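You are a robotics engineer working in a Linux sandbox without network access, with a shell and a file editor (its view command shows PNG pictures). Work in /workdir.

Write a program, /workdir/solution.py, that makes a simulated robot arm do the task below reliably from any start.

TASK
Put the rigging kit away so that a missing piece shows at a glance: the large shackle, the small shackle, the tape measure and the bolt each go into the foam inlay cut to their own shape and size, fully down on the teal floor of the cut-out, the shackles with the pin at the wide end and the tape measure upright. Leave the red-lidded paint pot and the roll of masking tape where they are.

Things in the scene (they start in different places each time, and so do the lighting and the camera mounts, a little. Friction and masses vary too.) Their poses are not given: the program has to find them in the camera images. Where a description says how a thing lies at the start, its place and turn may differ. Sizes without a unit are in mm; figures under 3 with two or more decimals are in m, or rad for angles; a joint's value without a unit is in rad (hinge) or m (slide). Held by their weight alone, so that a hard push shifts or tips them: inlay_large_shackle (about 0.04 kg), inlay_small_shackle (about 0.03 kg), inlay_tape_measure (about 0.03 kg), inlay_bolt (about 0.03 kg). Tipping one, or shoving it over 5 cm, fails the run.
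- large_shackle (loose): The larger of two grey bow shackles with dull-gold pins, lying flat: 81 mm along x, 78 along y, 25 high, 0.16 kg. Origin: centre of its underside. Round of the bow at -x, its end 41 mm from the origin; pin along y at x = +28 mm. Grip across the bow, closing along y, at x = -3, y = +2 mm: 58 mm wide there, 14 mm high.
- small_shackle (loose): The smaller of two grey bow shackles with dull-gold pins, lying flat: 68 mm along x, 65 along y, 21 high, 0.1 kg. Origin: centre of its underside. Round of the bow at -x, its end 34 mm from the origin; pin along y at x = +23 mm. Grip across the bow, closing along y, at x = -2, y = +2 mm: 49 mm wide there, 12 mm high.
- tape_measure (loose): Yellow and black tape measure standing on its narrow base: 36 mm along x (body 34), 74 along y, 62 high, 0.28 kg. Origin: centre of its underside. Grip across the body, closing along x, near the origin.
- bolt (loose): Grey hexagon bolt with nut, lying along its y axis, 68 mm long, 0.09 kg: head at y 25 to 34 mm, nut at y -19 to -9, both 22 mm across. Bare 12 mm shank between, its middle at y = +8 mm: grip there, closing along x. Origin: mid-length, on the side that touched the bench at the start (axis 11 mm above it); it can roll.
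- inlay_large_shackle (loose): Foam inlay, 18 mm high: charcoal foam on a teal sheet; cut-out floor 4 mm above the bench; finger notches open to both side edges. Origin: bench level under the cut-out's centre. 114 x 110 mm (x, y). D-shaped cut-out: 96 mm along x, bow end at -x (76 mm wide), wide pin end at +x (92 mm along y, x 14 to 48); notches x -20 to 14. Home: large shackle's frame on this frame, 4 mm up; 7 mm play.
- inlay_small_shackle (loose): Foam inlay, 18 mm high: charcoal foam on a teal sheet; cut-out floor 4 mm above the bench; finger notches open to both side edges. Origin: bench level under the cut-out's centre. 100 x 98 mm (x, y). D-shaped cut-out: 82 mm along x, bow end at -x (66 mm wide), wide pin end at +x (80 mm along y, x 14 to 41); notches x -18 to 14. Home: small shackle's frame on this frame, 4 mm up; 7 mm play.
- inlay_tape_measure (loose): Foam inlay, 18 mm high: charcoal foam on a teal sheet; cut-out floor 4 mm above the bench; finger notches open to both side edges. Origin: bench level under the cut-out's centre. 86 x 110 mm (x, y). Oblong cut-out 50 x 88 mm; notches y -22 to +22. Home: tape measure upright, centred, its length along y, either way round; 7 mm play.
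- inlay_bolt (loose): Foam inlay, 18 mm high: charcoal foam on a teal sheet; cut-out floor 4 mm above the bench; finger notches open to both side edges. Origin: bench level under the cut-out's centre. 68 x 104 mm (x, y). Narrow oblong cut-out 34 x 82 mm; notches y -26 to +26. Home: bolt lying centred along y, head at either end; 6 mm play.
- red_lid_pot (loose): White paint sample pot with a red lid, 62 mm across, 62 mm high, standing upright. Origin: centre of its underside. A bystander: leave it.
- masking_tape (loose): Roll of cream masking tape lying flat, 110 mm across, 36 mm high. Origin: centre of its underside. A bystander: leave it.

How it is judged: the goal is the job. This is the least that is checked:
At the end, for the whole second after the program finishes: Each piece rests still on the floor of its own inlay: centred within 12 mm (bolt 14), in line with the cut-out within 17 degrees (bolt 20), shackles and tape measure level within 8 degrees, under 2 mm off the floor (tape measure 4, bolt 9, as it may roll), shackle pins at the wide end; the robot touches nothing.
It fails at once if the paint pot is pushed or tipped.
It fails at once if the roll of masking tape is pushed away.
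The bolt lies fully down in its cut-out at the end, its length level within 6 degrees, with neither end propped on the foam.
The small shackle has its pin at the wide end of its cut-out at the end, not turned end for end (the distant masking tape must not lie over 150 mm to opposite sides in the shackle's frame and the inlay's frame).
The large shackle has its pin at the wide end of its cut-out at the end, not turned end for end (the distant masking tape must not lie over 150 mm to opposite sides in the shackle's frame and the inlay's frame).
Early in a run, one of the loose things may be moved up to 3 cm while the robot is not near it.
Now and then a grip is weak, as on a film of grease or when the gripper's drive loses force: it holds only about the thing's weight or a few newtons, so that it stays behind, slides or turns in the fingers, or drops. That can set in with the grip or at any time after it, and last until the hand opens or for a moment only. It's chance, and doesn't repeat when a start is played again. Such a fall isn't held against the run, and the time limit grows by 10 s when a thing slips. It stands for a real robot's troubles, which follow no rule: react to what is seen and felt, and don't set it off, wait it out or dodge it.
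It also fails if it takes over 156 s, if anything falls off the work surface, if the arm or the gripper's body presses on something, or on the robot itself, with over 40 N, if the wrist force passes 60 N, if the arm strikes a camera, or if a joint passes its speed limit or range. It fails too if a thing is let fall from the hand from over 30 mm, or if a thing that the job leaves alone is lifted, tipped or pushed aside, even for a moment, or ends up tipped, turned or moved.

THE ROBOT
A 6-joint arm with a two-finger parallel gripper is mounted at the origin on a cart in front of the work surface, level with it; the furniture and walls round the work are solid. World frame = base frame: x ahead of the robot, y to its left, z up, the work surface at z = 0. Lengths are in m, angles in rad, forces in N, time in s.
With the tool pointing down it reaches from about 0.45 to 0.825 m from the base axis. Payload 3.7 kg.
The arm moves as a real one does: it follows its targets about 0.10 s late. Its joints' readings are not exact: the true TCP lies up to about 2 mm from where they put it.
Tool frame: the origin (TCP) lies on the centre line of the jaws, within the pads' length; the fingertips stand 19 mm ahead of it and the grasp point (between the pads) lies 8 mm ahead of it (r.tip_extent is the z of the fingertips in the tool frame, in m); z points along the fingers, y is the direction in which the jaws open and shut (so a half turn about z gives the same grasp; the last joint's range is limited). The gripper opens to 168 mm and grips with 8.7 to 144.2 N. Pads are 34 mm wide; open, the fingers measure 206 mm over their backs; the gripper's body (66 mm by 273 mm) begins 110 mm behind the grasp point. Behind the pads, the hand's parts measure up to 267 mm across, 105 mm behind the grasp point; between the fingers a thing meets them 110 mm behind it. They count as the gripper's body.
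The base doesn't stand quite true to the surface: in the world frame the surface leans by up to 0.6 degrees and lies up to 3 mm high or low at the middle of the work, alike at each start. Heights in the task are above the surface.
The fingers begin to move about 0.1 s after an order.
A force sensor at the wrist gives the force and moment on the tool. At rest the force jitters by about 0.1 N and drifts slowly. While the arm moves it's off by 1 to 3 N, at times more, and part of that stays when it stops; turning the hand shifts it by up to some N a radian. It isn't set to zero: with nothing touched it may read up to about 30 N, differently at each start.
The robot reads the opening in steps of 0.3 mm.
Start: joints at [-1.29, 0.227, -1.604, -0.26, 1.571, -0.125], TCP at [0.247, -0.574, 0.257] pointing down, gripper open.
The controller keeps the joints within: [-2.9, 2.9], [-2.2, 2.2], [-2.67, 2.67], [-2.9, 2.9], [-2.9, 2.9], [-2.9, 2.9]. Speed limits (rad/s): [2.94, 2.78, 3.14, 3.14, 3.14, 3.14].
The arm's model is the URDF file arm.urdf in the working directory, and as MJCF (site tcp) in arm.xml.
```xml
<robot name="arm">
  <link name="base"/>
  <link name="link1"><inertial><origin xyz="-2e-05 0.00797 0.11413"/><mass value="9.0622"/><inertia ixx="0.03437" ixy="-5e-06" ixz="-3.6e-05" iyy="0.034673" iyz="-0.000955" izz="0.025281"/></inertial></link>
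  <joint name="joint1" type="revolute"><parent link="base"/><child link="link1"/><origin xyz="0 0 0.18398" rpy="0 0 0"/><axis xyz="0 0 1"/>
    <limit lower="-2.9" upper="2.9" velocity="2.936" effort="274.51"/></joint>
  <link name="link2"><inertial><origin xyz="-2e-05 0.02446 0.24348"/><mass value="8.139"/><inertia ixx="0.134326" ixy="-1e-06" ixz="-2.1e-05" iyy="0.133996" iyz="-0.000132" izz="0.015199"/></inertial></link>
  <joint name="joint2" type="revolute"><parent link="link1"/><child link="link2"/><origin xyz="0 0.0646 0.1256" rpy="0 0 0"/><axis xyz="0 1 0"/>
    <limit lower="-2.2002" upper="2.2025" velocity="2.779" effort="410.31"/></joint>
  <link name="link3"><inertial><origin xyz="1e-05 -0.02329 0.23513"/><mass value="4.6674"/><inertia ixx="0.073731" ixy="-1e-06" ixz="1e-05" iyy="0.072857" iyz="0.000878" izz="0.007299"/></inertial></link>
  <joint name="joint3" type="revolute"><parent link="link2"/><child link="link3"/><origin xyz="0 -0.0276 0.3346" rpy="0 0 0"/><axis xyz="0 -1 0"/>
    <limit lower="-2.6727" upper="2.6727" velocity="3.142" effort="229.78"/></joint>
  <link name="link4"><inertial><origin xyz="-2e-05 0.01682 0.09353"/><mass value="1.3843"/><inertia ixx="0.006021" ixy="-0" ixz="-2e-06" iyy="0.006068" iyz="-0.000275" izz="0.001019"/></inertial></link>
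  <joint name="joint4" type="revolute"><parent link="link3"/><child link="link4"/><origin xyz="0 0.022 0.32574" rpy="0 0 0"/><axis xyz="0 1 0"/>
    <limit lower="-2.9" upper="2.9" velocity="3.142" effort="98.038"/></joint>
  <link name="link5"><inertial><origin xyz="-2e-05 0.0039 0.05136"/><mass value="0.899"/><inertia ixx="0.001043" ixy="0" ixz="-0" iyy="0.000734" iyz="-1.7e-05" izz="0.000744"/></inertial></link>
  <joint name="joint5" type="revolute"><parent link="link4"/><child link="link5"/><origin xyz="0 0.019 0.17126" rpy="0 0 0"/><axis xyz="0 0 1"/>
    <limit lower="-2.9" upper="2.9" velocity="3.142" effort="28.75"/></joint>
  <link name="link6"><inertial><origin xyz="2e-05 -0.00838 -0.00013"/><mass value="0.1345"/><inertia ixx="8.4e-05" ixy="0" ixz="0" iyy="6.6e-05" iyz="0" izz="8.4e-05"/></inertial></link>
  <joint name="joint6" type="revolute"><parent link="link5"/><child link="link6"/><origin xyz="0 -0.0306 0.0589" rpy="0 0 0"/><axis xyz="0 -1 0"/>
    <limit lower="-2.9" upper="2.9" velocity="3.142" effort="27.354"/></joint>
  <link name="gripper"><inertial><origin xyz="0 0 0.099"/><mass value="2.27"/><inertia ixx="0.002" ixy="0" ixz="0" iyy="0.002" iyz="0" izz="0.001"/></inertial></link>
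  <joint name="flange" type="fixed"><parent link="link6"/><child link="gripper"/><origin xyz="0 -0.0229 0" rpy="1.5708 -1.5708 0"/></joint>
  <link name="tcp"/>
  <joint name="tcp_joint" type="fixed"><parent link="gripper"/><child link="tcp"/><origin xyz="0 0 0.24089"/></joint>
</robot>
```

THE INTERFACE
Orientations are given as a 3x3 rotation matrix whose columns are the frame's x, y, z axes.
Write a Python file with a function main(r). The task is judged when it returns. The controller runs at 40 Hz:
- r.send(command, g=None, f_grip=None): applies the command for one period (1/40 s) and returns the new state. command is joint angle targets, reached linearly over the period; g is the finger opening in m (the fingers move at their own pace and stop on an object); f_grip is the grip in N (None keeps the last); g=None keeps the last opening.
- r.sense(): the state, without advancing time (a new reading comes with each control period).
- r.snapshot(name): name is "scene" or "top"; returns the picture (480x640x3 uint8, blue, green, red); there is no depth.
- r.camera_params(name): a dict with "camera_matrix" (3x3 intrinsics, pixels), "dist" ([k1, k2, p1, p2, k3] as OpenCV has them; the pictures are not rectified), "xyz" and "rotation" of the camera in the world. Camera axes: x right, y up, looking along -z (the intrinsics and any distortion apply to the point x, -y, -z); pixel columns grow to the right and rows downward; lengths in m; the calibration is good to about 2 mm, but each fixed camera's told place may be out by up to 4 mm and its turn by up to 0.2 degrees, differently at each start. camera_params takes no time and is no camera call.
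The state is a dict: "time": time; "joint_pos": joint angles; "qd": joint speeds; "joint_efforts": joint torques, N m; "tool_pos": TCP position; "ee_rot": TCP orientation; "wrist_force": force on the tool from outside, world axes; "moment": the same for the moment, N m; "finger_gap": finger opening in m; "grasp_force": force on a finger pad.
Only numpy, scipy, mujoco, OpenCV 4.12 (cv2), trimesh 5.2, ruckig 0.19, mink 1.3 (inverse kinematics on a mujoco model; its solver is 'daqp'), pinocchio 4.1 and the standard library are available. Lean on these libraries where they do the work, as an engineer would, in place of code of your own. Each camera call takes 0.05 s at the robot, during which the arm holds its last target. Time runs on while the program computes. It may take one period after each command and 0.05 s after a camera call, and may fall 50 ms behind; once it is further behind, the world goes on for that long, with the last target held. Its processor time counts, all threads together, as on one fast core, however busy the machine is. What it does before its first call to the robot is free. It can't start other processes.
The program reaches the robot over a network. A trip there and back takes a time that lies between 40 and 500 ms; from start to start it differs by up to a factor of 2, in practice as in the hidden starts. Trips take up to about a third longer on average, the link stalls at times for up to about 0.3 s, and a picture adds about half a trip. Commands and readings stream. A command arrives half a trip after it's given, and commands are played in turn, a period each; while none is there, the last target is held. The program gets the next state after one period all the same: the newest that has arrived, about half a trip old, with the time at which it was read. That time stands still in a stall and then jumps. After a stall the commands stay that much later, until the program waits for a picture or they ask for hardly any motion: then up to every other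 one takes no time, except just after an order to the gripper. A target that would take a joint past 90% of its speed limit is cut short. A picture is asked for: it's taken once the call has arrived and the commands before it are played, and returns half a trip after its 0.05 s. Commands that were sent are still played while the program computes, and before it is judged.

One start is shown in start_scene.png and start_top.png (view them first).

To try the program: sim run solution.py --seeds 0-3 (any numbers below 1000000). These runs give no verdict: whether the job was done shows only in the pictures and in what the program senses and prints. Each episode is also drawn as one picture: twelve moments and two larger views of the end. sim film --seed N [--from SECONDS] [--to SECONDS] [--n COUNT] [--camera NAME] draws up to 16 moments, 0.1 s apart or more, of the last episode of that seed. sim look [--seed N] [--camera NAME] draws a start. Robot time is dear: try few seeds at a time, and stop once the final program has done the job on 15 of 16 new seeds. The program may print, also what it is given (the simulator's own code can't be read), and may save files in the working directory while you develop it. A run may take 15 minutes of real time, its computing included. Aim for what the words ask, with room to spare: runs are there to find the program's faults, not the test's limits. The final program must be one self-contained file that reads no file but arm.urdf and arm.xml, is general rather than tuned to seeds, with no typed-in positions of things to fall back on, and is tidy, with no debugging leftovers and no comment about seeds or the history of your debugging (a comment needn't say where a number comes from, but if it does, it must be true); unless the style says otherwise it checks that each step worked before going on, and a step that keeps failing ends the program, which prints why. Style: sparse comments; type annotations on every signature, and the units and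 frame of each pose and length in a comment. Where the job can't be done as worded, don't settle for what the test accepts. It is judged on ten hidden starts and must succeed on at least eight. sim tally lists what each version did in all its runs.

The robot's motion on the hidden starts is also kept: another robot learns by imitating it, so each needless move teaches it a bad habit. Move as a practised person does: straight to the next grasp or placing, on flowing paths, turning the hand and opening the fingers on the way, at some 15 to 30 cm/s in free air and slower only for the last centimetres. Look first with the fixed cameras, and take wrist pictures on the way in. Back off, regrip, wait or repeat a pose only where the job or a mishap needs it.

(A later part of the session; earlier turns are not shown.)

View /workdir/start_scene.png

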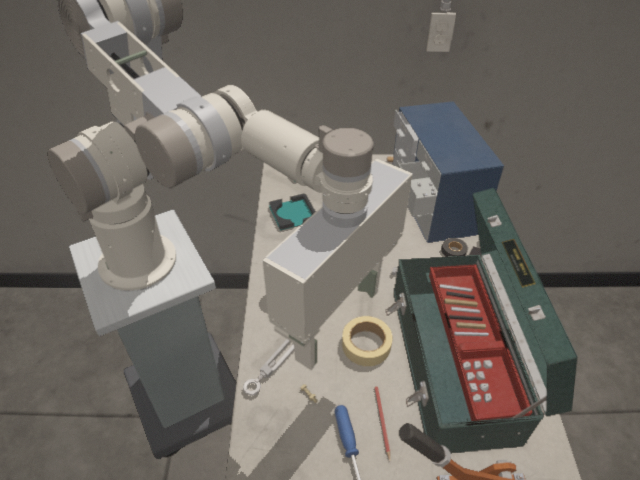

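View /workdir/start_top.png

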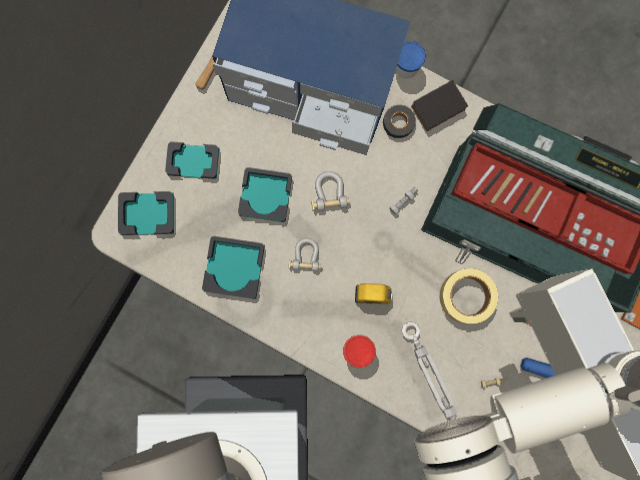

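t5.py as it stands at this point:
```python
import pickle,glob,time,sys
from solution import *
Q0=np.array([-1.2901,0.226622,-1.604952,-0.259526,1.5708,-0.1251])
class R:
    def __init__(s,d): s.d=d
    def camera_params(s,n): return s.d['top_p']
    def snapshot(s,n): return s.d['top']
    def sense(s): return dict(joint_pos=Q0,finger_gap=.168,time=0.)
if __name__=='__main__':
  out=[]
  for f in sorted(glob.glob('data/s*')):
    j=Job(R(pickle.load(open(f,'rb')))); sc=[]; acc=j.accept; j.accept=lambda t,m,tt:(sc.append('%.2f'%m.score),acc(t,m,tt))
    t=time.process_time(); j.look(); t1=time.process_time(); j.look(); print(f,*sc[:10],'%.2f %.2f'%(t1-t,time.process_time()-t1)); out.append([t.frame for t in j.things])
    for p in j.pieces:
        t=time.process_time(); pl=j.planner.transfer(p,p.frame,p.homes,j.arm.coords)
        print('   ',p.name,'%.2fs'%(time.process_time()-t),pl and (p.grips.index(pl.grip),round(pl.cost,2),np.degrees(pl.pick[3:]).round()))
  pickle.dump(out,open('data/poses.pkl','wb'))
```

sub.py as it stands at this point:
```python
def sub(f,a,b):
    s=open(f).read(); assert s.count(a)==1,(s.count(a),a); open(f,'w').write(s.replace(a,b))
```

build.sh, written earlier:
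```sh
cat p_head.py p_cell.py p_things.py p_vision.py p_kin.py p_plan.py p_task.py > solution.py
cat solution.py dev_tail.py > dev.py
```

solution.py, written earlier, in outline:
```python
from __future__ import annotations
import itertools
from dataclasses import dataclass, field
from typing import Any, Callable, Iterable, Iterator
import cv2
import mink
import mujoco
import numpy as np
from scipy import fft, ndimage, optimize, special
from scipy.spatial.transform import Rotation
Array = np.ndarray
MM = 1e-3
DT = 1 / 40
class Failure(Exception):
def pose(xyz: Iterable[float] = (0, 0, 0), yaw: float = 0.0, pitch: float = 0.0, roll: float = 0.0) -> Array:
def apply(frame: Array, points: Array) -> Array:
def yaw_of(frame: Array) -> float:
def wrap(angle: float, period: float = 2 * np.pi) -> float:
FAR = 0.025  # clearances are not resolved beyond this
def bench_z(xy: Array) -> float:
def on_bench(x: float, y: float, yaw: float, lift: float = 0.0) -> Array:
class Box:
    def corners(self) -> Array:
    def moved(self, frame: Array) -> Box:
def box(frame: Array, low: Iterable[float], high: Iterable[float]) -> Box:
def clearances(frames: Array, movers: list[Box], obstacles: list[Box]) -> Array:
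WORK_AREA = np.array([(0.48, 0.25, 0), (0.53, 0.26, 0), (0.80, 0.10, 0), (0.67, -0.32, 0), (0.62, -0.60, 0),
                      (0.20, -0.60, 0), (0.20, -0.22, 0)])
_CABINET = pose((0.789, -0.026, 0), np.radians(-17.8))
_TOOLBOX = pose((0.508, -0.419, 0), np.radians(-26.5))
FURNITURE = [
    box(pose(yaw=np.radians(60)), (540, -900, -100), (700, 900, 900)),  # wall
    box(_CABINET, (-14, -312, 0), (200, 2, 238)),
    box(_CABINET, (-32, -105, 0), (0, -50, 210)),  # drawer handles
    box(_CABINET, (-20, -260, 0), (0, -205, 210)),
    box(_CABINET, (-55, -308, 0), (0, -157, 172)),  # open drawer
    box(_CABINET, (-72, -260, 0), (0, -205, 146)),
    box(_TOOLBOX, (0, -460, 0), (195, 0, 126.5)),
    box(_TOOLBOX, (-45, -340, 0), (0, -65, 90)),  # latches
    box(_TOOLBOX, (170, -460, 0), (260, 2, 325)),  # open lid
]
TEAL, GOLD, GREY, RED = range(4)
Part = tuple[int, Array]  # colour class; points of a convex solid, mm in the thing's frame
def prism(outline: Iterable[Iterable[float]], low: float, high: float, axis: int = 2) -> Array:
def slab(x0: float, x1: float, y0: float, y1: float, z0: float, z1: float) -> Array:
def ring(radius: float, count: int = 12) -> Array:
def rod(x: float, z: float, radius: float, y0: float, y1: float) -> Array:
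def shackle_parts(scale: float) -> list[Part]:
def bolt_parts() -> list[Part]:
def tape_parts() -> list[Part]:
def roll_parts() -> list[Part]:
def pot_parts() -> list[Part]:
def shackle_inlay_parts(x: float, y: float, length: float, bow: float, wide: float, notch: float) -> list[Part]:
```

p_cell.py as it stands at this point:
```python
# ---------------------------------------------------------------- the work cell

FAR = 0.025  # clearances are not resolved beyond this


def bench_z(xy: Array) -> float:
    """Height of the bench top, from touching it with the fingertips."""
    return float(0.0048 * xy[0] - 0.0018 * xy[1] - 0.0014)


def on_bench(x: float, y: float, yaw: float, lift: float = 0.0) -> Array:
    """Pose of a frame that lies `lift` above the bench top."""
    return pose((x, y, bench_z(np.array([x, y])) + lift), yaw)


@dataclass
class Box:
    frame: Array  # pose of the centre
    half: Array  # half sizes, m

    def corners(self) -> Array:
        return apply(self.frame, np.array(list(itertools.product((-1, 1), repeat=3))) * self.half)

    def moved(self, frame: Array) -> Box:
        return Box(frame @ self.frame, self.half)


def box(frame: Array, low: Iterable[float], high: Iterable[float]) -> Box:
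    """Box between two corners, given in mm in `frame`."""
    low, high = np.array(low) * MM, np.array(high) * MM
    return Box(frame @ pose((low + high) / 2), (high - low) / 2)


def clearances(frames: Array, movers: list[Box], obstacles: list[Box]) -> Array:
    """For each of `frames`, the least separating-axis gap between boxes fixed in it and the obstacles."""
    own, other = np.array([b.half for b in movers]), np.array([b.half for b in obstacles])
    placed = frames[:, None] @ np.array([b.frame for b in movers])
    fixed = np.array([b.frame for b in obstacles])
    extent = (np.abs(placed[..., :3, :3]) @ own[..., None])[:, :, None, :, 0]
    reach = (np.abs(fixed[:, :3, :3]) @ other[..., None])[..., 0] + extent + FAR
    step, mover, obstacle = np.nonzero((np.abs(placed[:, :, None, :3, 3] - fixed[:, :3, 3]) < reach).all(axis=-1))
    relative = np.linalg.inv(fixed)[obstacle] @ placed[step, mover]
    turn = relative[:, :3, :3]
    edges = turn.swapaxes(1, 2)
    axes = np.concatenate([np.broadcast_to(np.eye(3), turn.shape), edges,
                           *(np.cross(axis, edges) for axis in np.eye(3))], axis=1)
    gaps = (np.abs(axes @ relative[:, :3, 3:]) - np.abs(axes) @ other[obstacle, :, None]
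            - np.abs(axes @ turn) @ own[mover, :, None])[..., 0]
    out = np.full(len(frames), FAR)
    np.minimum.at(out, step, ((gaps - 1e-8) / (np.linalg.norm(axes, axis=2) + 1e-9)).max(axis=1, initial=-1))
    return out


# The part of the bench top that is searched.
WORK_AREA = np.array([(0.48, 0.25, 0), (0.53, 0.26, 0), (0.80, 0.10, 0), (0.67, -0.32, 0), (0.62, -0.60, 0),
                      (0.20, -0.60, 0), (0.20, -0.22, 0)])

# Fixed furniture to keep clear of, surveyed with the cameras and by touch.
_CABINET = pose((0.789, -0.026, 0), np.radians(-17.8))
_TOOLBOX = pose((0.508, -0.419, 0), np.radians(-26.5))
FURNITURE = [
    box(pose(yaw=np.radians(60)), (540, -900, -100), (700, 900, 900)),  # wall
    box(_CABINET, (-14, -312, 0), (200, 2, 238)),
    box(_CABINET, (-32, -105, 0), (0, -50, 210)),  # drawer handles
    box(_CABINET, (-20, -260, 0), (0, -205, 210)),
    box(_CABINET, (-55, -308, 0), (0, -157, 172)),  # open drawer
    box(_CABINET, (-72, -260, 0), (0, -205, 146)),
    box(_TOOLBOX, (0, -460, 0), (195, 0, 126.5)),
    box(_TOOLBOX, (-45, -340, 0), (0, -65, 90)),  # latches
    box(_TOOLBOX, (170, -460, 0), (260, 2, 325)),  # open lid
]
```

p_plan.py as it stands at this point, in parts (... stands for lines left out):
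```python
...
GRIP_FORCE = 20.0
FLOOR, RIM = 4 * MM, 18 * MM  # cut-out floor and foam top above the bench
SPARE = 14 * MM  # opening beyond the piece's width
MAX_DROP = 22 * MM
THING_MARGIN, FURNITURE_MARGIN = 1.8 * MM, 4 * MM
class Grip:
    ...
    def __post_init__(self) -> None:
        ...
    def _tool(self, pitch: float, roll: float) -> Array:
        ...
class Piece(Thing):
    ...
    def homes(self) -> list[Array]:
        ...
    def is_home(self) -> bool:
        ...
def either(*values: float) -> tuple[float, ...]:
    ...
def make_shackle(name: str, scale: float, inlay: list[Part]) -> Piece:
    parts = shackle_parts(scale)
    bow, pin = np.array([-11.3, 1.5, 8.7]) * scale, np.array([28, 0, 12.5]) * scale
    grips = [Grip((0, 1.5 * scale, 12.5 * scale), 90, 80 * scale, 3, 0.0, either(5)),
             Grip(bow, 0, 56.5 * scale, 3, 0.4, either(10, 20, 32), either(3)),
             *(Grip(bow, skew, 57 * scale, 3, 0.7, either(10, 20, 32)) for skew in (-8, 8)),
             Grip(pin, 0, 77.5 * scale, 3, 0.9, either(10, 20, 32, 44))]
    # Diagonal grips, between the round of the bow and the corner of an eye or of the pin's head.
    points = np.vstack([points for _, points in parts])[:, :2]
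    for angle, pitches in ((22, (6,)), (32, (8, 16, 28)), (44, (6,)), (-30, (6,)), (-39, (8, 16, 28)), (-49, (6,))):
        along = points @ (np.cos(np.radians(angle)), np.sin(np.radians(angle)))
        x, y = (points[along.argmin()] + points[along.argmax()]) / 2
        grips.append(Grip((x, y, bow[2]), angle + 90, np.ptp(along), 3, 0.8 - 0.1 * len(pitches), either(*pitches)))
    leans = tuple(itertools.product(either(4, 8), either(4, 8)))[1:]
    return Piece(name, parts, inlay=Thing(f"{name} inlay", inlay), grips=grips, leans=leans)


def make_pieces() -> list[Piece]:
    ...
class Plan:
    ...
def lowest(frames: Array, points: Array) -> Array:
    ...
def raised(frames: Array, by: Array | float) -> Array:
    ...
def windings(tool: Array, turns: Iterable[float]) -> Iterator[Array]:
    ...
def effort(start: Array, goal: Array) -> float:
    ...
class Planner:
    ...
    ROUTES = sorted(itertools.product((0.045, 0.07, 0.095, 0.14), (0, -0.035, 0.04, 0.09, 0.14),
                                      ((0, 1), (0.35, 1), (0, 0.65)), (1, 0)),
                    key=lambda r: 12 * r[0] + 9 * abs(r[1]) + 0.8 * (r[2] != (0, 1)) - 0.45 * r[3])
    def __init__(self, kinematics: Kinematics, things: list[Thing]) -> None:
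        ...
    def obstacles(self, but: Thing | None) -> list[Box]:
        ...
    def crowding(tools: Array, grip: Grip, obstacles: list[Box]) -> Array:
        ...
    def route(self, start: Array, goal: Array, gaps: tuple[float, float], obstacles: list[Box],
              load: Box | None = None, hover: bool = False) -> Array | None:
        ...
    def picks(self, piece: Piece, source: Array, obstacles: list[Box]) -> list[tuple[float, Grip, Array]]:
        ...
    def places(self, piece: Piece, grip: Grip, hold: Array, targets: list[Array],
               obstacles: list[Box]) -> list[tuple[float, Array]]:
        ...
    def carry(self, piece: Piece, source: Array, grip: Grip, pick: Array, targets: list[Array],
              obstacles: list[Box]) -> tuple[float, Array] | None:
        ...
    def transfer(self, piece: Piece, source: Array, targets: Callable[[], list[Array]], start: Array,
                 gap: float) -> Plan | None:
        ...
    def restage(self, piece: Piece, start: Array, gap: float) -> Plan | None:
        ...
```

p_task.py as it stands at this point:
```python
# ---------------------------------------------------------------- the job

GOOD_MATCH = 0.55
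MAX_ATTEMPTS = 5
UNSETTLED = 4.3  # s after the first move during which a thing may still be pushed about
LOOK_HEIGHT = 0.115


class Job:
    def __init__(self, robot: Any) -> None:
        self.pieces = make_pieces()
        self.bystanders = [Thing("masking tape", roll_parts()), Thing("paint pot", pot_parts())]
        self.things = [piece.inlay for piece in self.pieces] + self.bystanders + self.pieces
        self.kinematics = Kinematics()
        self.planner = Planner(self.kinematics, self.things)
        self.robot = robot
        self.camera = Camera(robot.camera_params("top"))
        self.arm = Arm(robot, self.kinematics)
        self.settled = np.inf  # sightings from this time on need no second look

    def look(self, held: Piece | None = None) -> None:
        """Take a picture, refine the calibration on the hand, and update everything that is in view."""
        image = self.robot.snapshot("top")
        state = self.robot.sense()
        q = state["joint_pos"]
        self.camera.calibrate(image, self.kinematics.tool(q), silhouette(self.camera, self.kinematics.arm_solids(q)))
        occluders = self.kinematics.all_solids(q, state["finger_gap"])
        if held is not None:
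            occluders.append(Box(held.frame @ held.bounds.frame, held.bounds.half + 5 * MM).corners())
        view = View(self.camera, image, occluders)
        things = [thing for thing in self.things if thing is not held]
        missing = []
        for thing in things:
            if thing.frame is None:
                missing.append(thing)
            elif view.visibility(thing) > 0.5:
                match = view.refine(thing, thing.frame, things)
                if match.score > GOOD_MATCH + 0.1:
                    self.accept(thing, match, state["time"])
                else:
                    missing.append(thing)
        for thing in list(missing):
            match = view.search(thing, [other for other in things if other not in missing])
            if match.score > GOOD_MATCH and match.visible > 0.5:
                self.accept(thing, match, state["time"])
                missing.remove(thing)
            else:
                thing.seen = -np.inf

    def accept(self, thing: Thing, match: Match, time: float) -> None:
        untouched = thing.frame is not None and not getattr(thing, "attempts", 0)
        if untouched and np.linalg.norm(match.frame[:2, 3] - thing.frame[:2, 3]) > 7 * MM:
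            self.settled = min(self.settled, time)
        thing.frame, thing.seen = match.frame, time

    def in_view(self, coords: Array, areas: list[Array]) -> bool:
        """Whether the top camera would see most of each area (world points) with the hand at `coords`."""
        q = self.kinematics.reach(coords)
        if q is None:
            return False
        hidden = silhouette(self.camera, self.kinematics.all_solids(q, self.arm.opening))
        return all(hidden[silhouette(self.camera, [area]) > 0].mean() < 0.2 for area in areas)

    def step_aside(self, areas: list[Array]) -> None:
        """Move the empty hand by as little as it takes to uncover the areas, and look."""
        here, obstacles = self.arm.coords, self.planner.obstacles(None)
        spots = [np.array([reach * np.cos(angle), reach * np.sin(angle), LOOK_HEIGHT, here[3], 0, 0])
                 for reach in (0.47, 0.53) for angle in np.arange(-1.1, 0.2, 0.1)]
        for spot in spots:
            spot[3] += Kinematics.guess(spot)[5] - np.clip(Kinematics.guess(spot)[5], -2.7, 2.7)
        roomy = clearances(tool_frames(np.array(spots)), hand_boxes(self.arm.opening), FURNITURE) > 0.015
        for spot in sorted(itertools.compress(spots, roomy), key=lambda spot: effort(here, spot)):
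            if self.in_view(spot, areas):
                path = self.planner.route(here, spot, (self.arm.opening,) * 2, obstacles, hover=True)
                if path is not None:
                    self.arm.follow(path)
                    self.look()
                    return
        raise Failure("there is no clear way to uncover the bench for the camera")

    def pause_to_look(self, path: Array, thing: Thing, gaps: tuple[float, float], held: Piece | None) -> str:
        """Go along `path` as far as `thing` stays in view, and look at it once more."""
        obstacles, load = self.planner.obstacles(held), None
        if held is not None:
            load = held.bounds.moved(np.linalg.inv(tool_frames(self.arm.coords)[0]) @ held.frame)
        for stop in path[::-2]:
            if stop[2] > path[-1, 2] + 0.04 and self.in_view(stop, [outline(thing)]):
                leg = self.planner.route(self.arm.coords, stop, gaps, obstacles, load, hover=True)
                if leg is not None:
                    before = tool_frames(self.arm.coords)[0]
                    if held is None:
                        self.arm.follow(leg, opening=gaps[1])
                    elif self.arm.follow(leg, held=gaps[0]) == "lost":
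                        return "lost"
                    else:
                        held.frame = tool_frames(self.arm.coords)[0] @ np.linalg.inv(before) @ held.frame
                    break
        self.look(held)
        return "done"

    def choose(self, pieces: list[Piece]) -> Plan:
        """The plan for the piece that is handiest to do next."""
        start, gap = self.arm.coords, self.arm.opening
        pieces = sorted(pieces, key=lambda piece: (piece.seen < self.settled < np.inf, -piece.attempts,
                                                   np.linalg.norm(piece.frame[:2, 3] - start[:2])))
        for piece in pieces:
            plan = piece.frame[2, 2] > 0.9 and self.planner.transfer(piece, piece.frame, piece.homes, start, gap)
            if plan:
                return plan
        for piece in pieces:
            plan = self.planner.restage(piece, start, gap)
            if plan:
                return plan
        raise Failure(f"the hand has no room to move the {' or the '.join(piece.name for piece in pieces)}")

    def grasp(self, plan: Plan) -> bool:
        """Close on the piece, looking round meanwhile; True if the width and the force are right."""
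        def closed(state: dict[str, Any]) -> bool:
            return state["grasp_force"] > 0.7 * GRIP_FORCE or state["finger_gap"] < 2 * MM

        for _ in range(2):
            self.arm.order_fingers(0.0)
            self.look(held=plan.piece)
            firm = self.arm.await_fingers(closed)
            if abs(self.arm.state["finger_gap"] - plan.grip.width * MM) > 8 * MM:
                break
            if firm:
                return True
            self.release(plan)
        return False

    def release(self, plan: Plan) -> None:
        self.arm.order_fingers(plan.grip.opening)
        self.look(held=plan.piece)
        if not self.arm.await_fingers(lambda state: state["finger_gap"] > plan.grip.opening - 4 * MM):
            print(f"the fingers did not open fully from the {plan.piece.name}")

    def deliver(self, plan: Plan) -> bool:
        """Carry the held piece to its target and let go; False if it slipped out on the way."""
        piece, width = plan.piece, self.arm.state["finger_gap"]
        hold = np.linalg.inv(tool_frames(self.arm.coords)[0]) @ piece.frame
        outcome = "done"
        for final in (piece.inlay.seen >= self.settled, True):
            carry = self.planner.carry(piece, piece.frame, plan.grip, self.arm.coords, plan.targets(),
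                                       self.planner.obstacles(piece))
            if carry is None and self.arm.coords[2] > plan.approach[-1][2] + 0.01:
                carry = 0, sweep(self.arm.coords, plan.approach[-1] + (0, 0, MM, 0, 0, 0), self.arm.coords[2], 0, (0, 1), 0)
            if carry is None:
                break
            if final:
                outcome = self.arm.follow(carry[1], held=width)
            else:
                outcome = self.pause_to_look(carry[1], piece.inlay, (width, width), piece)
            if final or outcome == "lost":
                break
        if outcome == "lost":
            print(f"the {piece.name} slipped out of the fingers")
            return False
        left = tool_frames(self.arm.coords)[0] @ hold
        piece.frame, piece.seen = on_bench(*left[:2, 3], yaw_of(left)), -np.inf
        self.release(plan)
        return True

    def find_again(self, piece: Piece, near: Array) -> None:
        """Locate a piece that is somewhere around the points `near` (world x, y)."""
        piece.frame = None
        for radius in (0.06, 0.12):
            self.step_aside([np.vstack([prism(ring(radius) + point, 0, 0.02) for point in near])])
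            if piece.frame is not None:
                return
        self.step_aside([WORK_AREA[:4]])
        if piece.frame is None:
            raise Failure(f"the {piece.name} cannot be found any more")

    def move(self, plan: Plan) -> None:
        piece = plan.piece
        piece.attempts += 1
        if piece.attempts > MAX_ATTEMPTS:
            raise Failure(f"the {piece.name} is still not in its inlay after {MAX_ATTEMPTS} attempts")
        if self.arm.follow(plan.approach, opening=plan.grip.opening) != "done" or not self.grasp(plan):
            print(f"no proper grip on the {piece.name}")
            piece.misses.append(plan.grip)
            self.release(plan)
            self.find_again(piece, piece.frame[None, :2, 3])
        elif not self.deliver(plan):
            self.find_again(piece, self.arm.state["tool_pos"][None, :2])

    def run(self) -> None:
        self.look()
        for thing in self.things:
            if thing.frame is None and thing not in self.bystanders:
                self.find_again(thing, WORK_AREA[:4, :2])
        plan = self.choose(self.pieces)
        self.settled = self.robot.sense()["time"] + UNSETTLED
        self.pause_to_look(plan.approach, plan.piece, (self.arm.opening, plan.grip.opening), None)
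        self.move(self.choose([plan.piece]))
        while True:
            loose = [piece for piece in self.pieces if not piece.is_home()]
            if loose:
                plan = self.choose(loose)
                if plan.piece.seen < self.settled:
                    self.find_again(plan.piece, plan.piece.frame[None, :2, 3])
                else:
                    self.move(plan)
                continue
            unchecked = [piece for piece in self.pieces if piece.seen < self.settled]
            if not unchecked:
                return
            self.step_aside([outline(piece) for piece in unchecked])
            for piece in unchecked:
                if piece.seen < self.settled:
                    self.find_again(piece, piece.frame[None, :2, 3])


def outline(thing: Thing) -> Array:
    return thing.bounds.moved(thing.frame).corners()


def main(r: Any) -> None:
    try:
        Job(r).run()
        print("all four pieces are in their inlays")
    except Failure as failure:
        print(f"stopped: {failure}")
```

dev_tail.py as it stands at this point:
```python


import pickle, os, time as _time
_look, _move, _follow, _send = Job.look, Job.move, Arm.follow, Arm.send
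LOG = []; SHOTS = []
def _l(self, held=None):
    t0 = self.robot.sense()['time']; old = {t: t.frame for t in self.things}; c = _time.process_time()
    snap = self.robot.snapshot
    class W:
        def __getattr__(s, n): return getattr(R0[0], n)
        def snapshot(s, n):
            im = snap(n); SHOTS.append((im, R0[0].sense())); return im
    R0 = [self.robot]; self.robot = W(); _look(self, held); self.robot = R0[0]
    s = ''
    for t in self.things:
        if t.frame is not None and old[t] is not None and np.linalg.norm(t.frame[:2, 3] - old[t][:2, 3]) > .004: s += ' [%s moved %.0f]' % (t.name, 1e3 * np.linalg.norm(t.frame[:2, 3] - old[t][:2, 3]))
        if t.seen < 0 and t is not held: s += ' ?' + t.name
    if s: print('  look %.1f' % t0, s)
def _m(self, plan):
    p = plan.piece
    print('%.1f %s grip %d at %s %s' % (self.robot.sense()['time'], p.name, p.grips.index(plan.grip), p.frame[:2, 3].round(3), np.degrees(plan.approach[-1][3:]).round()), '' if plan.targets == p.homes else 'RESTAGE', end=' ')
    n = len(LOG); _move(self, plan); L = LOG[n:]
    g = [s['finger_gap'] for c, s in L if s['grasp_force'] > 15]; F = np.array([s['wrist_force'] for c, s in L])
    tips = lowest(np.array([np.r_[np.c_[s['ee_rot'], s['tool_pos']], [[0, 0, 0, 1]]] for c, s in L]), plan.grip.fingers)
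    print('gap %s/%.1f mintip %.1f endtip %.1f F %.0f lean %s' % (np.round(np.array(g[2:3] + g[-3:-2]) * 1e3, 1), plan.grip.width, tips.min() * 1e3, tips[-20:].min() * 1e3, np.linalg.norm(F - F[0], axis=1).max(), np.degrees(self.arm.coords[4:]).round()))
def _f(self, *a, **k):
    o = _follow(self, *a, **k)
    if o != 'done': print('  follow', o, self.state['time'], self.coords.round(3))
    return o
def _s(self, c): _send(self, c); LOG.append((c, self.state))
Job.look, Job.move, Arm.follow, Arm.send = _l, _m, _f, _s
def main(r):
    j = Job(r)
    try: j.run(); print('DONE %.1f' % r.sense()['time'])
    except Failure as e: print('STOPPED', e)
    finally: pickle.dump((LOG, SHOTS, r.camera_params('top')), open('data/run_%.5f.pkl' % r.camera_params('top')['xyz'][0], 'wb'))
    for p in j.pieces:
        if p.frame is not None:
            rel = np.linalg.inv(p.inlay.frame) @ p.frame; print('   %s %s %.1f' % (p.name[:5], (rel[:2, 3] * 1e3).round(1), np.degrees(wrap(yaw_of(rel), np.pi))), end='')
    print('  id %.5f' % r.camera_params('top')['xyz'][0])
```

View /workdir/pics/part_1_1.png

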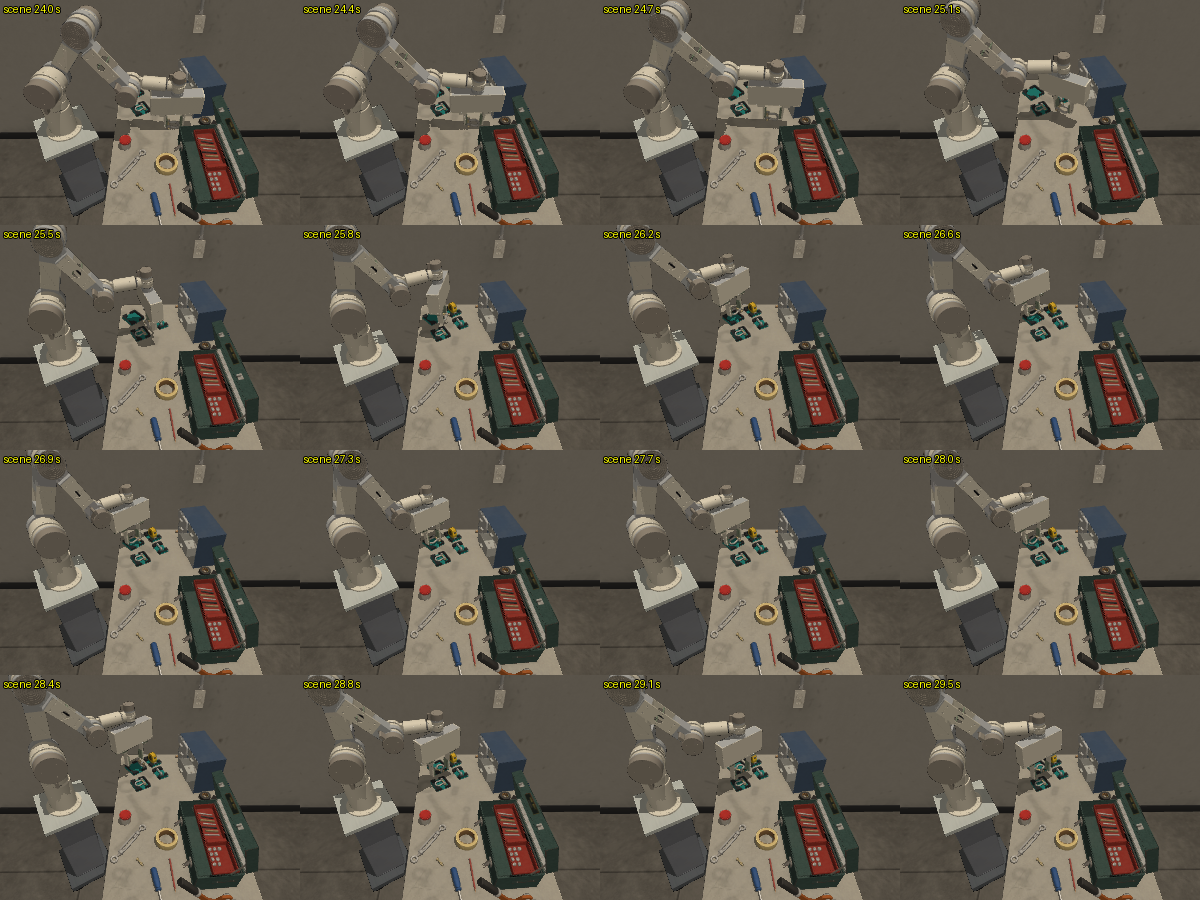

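```bash
cd /workdir; cat > t8.py <<'E'
import pickle,sys
from solution import *
class RR:
    def __init__(s,i): s.L,s.S,s.c=pickle.load(open(f'data/run_{i}.pkl','rb')); s.k=0
    def camera_params(s,n): return s.c
    def snapshot(s,n): return s.S[s.k][0]
    def sense(s): return s.S[s.k][1]
if __name__=='__main__':
  ims=[]
  for i in sys.argv[1:]:
    r=RR(i); j=Job(r); K=j.kinematics
    for r.k in range(len(r.S)):
        im,s=r.S[r.k]; q=s['joint_pos']; c=Camera(r.c); T=K.tool(q); j.camera.calibrate(im,T,silhouette(c,K.arm_solids(q)))
        c.calibrate(im,T,silhouette(c,K.arm_solids(q))); P=apply(T,np.array([[0,0,-.24]])); c0=Camera(r.c)
        print(i,'%.1f'%s['time'],T[:3,3].round(2),len(c.edges),'own shift mm',((c.pixels(P)-c0.pixels(P))*1.6).round(1),'joint',((j.camera.pixels(P)-c0.pixels(P))*1.6).round(1),abs(s['qd']).max().round(3))
    print(j.camera.error.round(2))
    ims.append(cv2.resize(im[110:280,120:290],None,fx=5,fy=5,interpolation=2))
  cv2.imwrite('pics/a.png',np.hstack(ims))
E
python t8.py 0.33346 0.33572
```

View /workdir/pics/a.png

```text
0.33346 0.2 [ 0.25 -0.57  0.26] 36 own shift mm [[-0.5 -3.5]] joint [[-0.5 -3.5]] 0.001
0.33346 2.5 [ 0.37 -0.41  0.11] 77 own shift mm [[ 0.1 -2.3]] joint [[-0.2 -2.7]] 0.012
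0.33346 4.6 [ 0.41 -0.36  0.03] 73 own shift mm [[-0.6 -2.5]] joint [[-0.4 -2.7]] 0.002
0.33346 9.4 [0.71 0.07 0.04] 51 own shift mm [[-0.3 -3.2]] joint [[-0.5 -2.9]] 0.006
0.33346 13.1 [ 0.53 -0.2   0.04] 65 own shift mm [[-0.6 -3.1]] joint [[-0.5 -3. ]] 0.005
0.33346 15.4 [ 0.62 -0.08  0.05] 80 own shift mm [[-0.5 -3.1]] joint [[-0.6 -3.2]] 0.007
0.33346 18.2 [ 0.49 -0.25  0.03] 80 own shift mm [[-0.5 -3. ]] joint [[-0.5 -3.1]] 0.003
0.33346 21.1 [0.44 0.01 0.03] 40 own shift mm [[-1.3 -2.7]] joint [[-0.8 -3.1]] 0.005
0.33346 23.7 [ 0.39 -0.18  0.02] 64 own shift mm [[-0.8 -2.8]] joint [[-0.7 -3.1]] 0.005
0.33346 28.0 [0.54 0.13 0.04] 38 own shift mm [[-0.9 -3.1]] joint [[-1.  -3.4]] 0.005
0.33346 29.9 [ 0.53 -0.05  0.11] 60 own shift mm [[-1.8 -3.5]] joint [[-1.  -3.5]] 0.014
[-0.92 -0.34 -0.81 -0.11  0.72  0.24]
0.33572 0.2 [ 0.25 -0.57  0.26] 42 own shift mm [[-5.6  1.6]] joint [[-5.6  1.6]] 0.002
0.33572 1.9 [ 0.33 -0.42  0.16] 80 own shift mm [[-3.9  2.4]] joint [[-4.3  2.2]] 0.012
0.33572 3.9 [ 0.39 -0.32  0.04] 80 own shift mm [[-4.4  1.9]] joint [[-4.2  2.1]] 0.002
0.33572 6.2 [ 0.55 -0.08  0.09] 72 own shift mm [[-3.6  2.9]] joint [[-4.2  2.7]] 0.013
0.33572 8.6 [0.65 0.08 0.05] 37 own shift mm [[-3.9  2.3]] joint [[-4.2  2.8]] 0.005
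0.33572 11.7 [ 0.58 -0.2   0.03] 80 own shift mm [[-4.1  1.9]] joint [[-4.3  2.4]] 0.005
0.33572 14.1 [ 0.62 -0.06  0.04] 56 own shift mm [[-4.4  2.3]] joint [[-4.3  2.5]] 0.005
0.33572 16.9 [ 0.45 -0.24  0.02] 66 own shift mm [[-4.2  1.8]] joint [[-4.3  2.2]] 0.001
0.33572 20.9 [ 0.46 -0.09  0.04] 60 own shift mm [[-4.3  1.8]] joint [[-4.4  2.4]] 0.005
0.33572 23.7 [ 0.56 -0.31  0.03] 40 own shift mm [[-4.2  1.3]] joint [[-4.5  2.1]] 0.002
0.33572 27.4 [0.49 0.08 0.04] 55 own shift mm [[-4.2  2. ]] joint [[-4.5  2.5]] 0.003
0.33572 29.1 [ 0.46 -0.09  0.12] 68 own shift mm [[-5.8  2.2]] joint [[-4.7  2.4]] 0.021
0.33572 30.2 [ 0.46 -0.09  0.11] 68 own shift mm [[-4.6  2.1]] joint [[-4.8  2.4]] 0.001
0.33572 31.4 [ 0.45 -0.14  0.12] 70 own shift mm [[-5.6  1.7]] joint [[-4.9  2.3]] 0.009
0.33572 32.5 [ 0.45 -0.14  0.12] 71 own shift mm [[-4.5  2. ]] joint [[-4.8  2.3]] 0.002
[ 0.6  -1.53  0.03 -0.87 -0.52 -0.73]
```

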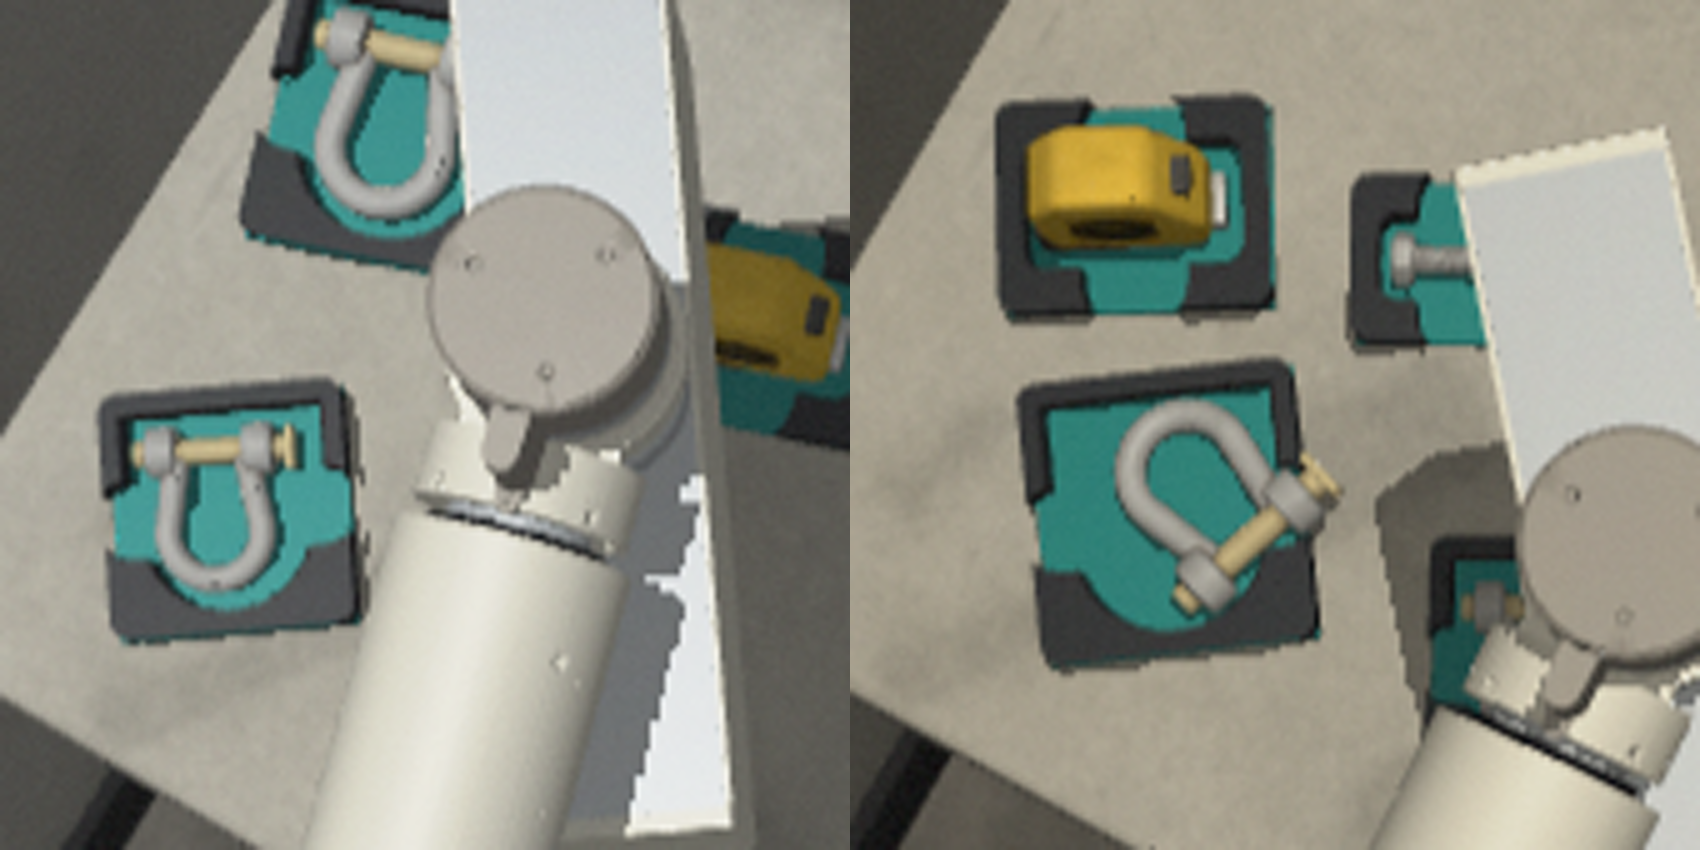

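```bash
cd /workdir; cat > t9.py <<'E'
from t5 import *
j=Job(R(pickle.load(open(sorted(glob.glob('data/s*'))[0],'rb')))); p=j.pieces[2]
for f in (on_bench(.659,-.113,np.radians(6),.005),on_bench(.612,-.246,np.radians(24))):
  for g in p.grips:
    T=f@g.tools
    for t,a in zip(T,g.pitches):
        c=[round(clearances(t[None],hand_boxes(g.opening),[b])[0]*1e3) for b in FURNITURE]
        co=next(windings(t,(0,np.pi))); q=j.kinematics.solve(co,Kinematics.guess(co))
        print(g.yaw,a,c,q is not None and (q.round(2),j.kinematics.config.data.body('link4').xpos.round(3)))
E
python t9.py
```

```text
90 0 [25, -55, -56, 25, 16, 25, 25, 25, 25] (array([-0.29,  0.66, -1.7 , -0.79,  1.57, -1.96]), array([ 0.433, -0.066,  0.342]))
90 12 [25, -46, -50, 25, 25, 25, 25, 25, 25] (array([-0.2 ,  0.67, -1.76, -0.92,  1.37, -1.88]), array([ 0.423, -0.024,  0.325]))
90 24 [25, -36, -25, 25, 25, 25, 25, 25, 25] (array([-0.11,  0.71, -1.79, -1.03,  1.16, -1.8 ]), array([0.416, 0.015, 0.301]))
90 36 [25, -26, 0, 25, 25, 25, 25, 25, 25] (array([-0.02,  0.78, -1.8 , -1.1 ,  0.95, -1.72]), array([0.411, 0.051, 0.272]))
90 -12 [25, -72, -33, 25, -12, 25, 25, 25, 25] (array([-0.37,  0.67, -1.61, -0.61,  1.76, -2.06]), array([ 0.445, -0.11 ,  0.361]))
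90 -24 [25, -90, -8, -3, -39, 4, 25, 25, 25] (array([-0.45,  0.71, -1.48, -0.39,  1.92, -2.16]), array([ 0.462, -0.156,  0.374]))
90 -36 [25, -110, 17, -44, -55, -23, 25, 25, 25] (array([-0.51,  0.8 , -1.3 , -0.12,  2.07, -2.29]), array([ 0.484, -0.204,  0.382]))
0 0 [25, -2, 25, -8, -26, -4, 25, 25, 25] (array([-0.29,  0.67, -1.7 , -0.8 ,  1.57, -0.39]), array([ 0.433, -0.066,  0.338]))
0 10 [25, -35, 2, -29, -36, -5, 25, 25, 25] (array([-0.26,  0.72, -1.46, -0.45,  1.51, -0.36]), array([ 0.488, -0.067,  0.374]))
0 20 [25, -68, -31, -29, -41, -7, 25, 25, 25] (array([-0.23,  0.85, -1.14, -0.08,  1.46, -0.32]), array([ 0.548, -0.069,  0.4  ]))
0 32 [25, -104, -66, -24, -38, -6, 25, 25, 25] (array([-0.21,  1.11, -0.58,  0.41,  1.41, -0.27]), array([ 0.622, -0.073,  0.417]))
0 45 [25, -139, -63, 0, -23, 0, 25, 25, 25] False
0 -10 [25, 17, 25, 11, -23, -3, 25, 25, 25] (array([-0.32,  0.67, -1.9 , -1.15,  1.64, -0.42]), array([ 0.384, -0.065,  0.3  ]))
0 -20 [25, 25, 25, 25, -4, 1, 25, 25, 25] (array([-0.36,  0.74, -2.03, -1.51,  1.72, -0.44]), array([ 0.342, -0.065,  0.254]))
0 -32 [25, 25, 25, 25, 1, 6, 25, 25, 25] (array([-0.41,  0.92, -2.1 , -1.94,  1.83, -0.44]), array([ 0.305, -0.067,  0.19 ]))
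0 -45 [25, 25, 25, 25, 2, 23, 25, 25, 25] (array([-0.46,  1.19, -2.04, -2.36,  1.96, -0.42]), array([ 0.279, -0.073,  0.11 ]))
90 0 [25, -36, 25, -22, -31, -14, 25, 25, 25] (array([-0.5 ,  0.65, -1.74, -0.82,  1.57, -2.49]), array([ 0.401, -0.152,  0.337]))
90 12 [25, -21, 21, 1, -31, -16, 25, 25, 25] (array([-0.44,  0.67, -1.9 , -1.16,  1.43, -2.44]), array([ 0.373, -0.11 ,  0.298]))
90 24 [25, -4, 21, 25, -29, -16, 25, 25, 25] (array([-0.37,  0.77, -2.  , -1.5 ,  1.28, -2.4 ]), array([ 0.35 , -0.072,  0.248]))
90 36 [25, 12, 21, 25, -9, -15, 25, 25, 25] (array([-0.29,  0.93, -2.01, -1.82,  1.11, -2.39]), array([ 0.334, -0.04 ,  0.189]))
90 -12 [25, -64, 25, -58, -38, -19, 25, 25, 25] (array([-0.55,  0.69, -1.52, -0.46,  1.69, -2.55]), array([ 0.435, -0.2  ,  0.374]))
90 -24 [25, -93, 25, -50, -49, -19, 25, 25, 25] (array([-0.6 ,  0.8 , -1.22, -0.09,  1.79, -2.63]), array([ 0.474, -0.253,  0.399]))
90 -36 [25, -104, 25, -25, -57, -19, 25, 25, 10] (array([-0.64,  1.01, -0.8 ,  0.33,  1.86, -2.71]), array([ 0.518, -0.31 ,  0.411]))
0 0 [25, 0, 25, 25, -28, -9, 25, 25, 25] (array([-0.5 ,  0.66, -1.74, -0.83,  1.57, -0.92]), array([ 0.401, -0.152,  0.333]))
0 10 [25, -37, 25, -2, -41, -15, 25, 25, 25] (array([-0.44,  0.69, -1.57, -0.58,  1.44, -0.85]), array([ 0.445, -0.144,  0.358]))
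0 20 [25, -74, 25, -36, -48, -22, 25, 25, 25] (array([-0.38,  0.77, -1.36, -0.31,  1.32, -0.77]), array([ 0.495, -0.136,  0.377]))
0 32 [25, -112, 9, -72, -62, -36, 25, 25, 25] (array([-0.33,  0.92, -1.04,  0.04,  1.2 , -0.67]), array([ 0.555, -0.129,  0.39 ]))
0 45 [25, -144, -43, -59, -81, -50, 25, 25, 25] (array([-0.29,  1.21, -0.47,  0.54,  1.09, -0.54]), array([ 0.627, -0.124,  0.393]))
0 -10 [25, 19, 25, 25, -9, 11, 25, 25, 25] (array([-0.57,  0.65, -1.88, -1.06,  1.72, -0.98]), array([ 0.36 , -0.16 ,  0.309]))
0 -20 [25, 25, 25, 25, -5, 21, 25, 25, 25] (array([-0.64,  0.68, -1.99, -1.27,  1.87, -1.04]), array([ 0.322, -0.168,  0.28 ]))
0 -32 [25, 25, 25, 25, -7, 20, 25, 25, 25] (array([-0.73,  0.77, -2.07, -1.52,  2.08, -1.08]), array([ 0.286, -0.176,  0.238]))
0 -45 [25, 25, 25, 25, -6, 20, 9, 25, 25] (array([-0.82,  0.94, -2.09, -1.77,  2.3 , -1.12]), array([ 0.252, -0.185,  0.183]))
```

```bash
cd /workdir; python - <<'E'
from sub import sub
sub('p_cell.py','(-55, -308, 0)','(-55, -308, 90)')
sub('p_cell.py','(-72, -260, 0)','(-72, -260, 115)')
sub('p_plan.py','''    grips = [Grip((0, 1.5 * scale, 12.5 * scale), 90, 80 * scale, 3, 0.0, either(5)),
             Grip(bow,''','''    grips = [Grip(bow,''')
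sub('p_plan.py','''    # Diagonal grips''','''    # From the round of the bow to both eyes, unless a pad could wedge between them.
    if 32.5 * scale < 29:
        grips.append(Grip((0, bow[1], pin[2]), 90, 80 * scale, 3, 0.0, either(5)))
    # Diagonal grips''')
s=open('p_task.py').read()
i=s.index("        things = [thing for thing in self.things if thing is not held]"); j=s.index("    def accept")
s=s[:i]+'''        things = [thing for thing in self.things if thing is not held]
        missing = []
        for thing in things:
            if thing.frame is None:
                missing.append(thing)
            elif view.visibility(thing) > 0.5:
                if not self.accept(thing, view.refine(thing, thing.frame, things), state["time"], 0.7):
                    missing.append(thing)
        # Things that lie across each other only match well once each has a rough place in the scene.
        scene, doubtful = [thing for thing in things if thing not in missing], {}
        for thing in missing:
            match = view.search(thing, scene)
            if not self.accept(thing, match, state["time"], 0.7):
                doubtful[thing], thing.frame = thing.frame, match.frame
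            scene.append(thing)
        for thing, before in doubtful.items():
            match = view.refine(thing, thing.frame, scene)
            thing.frame, thing.seen = before, -np.inf
            self.accept(thing, match, state["time"], 0.5)

'''+s[j:]
i=s.index("    def accept"); j=s.index("    def in_view")
s=s[:i]+'''    def accept(self, thing: Thing, match: Match, time: float, least_score: float) -> bool:
        if match.score < least_score or match.visible < 0.45:
            return False
        if thing.seen > -np.inf and np.linalg.norm(match.frame[:2, 3] - thing.frame[:2, 3]) > 7 * MM:
            self.settled = min(self.settled, time)
        thing.frame, thing.seen = match.frame, time
        return True

'''+s[j:]
s=s.replace("GOOD_MATCH = 0.55\n","")
s=s.replace("on_bench(*left[:2, 3], yaw_of(left)), -np.inf","on_bench(*left[:2, 3], yaw_of(left), FLOOR * (plan.targets == piece.homes)), -np.inf")
open('p_task.py','w').write(s)
s=open('dev_tail.py').read()
s=s.replace("> .004: s += ' [%s moved %.0f]' % (t.name, 1e3 * np.linalg.norm(t.frame[:2, 3] - old[t][:2, 3]))","> .002 or (t.seen > 0 and oseen[t] < 0 and old[t] is not None): s += ' [%s moved %s]' % (t.name, (1e3 * (t.frame[:2, 3] - old[t][:2, 3])).round(1))")
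s=s.replace("c = _time.process_time()","oseen = {t: t.seen for t in self.things}")
s=s.replace("else 'RESTAGE', end=' ')","else 'RESTAGE', 'gyaw', plan.grip.yaw)").replace("print('gap %s","print('      gap %s")
open('dev_tail.py','w').write(s)
E
sh build.sh; export OMP_NUM_THREADS=1; for i in 1 2 3; do python t6.py $i 100 > data/o$i.txt 2>&1 & done; wait; grep -hv ^restage data/o?.txt; python - <<'E'
from t8 import *
r=RR('0.33572'); j=Job(r); j.look(); 
for p in j.pieces: p.frame=None
r.k=len(r.S)-1; acc=j.accept; j.accept=lambda t,m,*a:(print(t.name,round(m.score,2),m.frame[:2,3].round(3),round(np.degrees(yaw_of(m.frame))),a),acc(t,m,*a))[1]; j.look()
E
```

```text
the hand has no room to move the large shackle [(array([ 0.419, -0.428]), 152, array([0.562, 0.145]), -9)] [ 0.43 -0.04  0.04 -1.7  -0.09  0.  ]
the hand has no room to move the large shackle [(array([ 0.419, -0.428]), 152, array([0.499, 0.099]), -10)] [ 0.44 -0.07  0.04  1.44  0.09 -0.  ]
the hand has no room to move the tape measure [(array([ 0.419, -0.428]), -3, array([ 0.659, -0.113]), 6)] [ 0.49 -0.03  0.04 -2.44  0.   -0.  ]
the hand has no room to move the large shackle [(array([ 0.419, -0.428]), 152, array([ 0.437, -0.069]), -8)] [ 0.64  0.1   0.05 -0.06 -0.37 -0.  ]
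[('fail', 4), ('n', 78), ('pathreach', 3), ('restage', 3), (('bolt', 0), 46), (('bolt', 1), 32), (('measure', 0), 49), (('measure', 1), 28), (('shackle', 0), 6), (('shackle', 1), 3), (('shackle', 10), 3), (('shackle', 2), 12), (('shackle', 3), 10), (('shackle', 4), 51), (('shackle', 5), 27), (('shackle', 6), 8), (('shackle', 7), 8), (('shackle', 8), 21), (('shackle', 9), 7)] [0.04 0.27 0.91]
the hand has no room to move the tape measure [(array([ 0.612, -0.246]), 24, array([ 0.659, -0.113]), 6)] [ 0.63  0.05  0.04  0.    0.   -0.  ]
the hand has no room to move the large shackle [(array([ 0.419, -0.428]), 152, array([ 0.459, -0.087]), -2)] [ 0.64 -0.05  0.04 -0.02  0.   -0.  ]
the hand has no room to move the tape measure [(array([ 0.612, -0.246]), 24, array([0.562, 0.149]), 174)] [ 0.69  0.07  0.04 -1.75  0.   -0.  ]
[('fail', 3), ('n', 81), ('pathreach', 1), ('restage', 4), (('bolt', 0), 45), (('bolt', 1), 36), (('measure', 0), 45), (('measure', 1), 34), (('shackle', 0), 15), (('shackle', 1), 2), (('shackle', 10), 1), (('shackle', 2), 8), (('shackle', 3), 15), (('shackle', 4), 46), (('shackle', 5), 24), (('shackle', 6), 7), (('shackle', 7), 8), (('shackle', 8), 27), (('shackle', 9), 12)] [0.04 0.2  0.72]
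the hand has no room to move the large shackle [(array([ 0.419, -0.428]), 152, array([ 0.547, -0.055]), 1)] [ 0.68 -0.02  0.05 -0.1  -0.37 -0.  ]
the hand has no room to move the tape measure [(array([ 0.612, -0.246]), 24, array([0.642, 0.098]), -3)] [ 0.62 -0.06  0.04 -0.01 -0.12 -0.  ]
the hand has no room to move the large shackle [(array([ 0.419, -0.428]), 152, array([0.703, 0.064]), -11)] [ 0.54  0.13  0.04 -1.48 -0.09 -0.  ]
the hand has no room to move the bolt [(array([ 0.614, -0.218]), 31, array([ 0.496, -0.121]), 7)] [ 0.53  0.01  0.04  0.8   0.   -0.  ]
the hand has no room to move the large shackle [(array([ 0.419, -0.428]), 152, array([0.494, 0.081]), 10)] [ 0.62 -0.06  0.04 -0.02  0.   -0.  ]
[('fail', 5), ('n', 84), ('pathreach', 2), ('restage', 3), (('bolt', 0), 55), (('bolt', 1), 28), (('measure', 0), 65), (('measure', 1), 18), (('shackle', 0), 20), (('shackle', 1), 3), (('shackle', 10), 2), (('shackle', 2), 16), (('shackle', 3), 6), (('shackle', 4), 46), (('shackle', 5), 25), (('shackle', 6), 10), (('shackle', 7), 3), (('shackle', 8), 21), (('shackle', 9), 16)] [0.04 0.19 0.55]
large shackle inlay 0.08 [0.502 0.076] 14 (32.5, 0.7)
tape measure inlay 0.16 [0.647 0.078] 1 (32.5, 0.7)
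masking tape 0.99 [ 0.372 -0.516] 26 (32.5, 0.7)
paint pot 0.9 [ 0.251 -0.302] 45 (32.5, 0.7)
large shackle inlay 0.49 [0.522 0.066] 5 (32.5, 0.7)
tape measure inlay 0.16 [0.647 0.078] 1 (32.5, 0.7)
large shackle 0.86 [0.53  0.053] -138 (32.5, 0.7)
Traceback (most recent call last):
  File "<stdin>", line 4, in <module>
  File "/workdir/solution.py", line 910, in look
    if not self.accept(thing, match, state["time"], 0.7):
           ~~~~~~~~~~~^^^^^^^^^^^^^^^^^^^^^^^^^^^^^^^^^^
  File "<stdin>", line 4, in <lambda>
  File "/workdir/solution.py", line 921, in accept
    if thing.seen > -np.inf and np.linalg.norm(match.frame[:2, 3] - thing.frame[:2, 3]) > 7 * MM:
                                                                    ~~~~~~~~~~~^^^^^^^
TypeError: 'NoneType' object is not subscriptable
```

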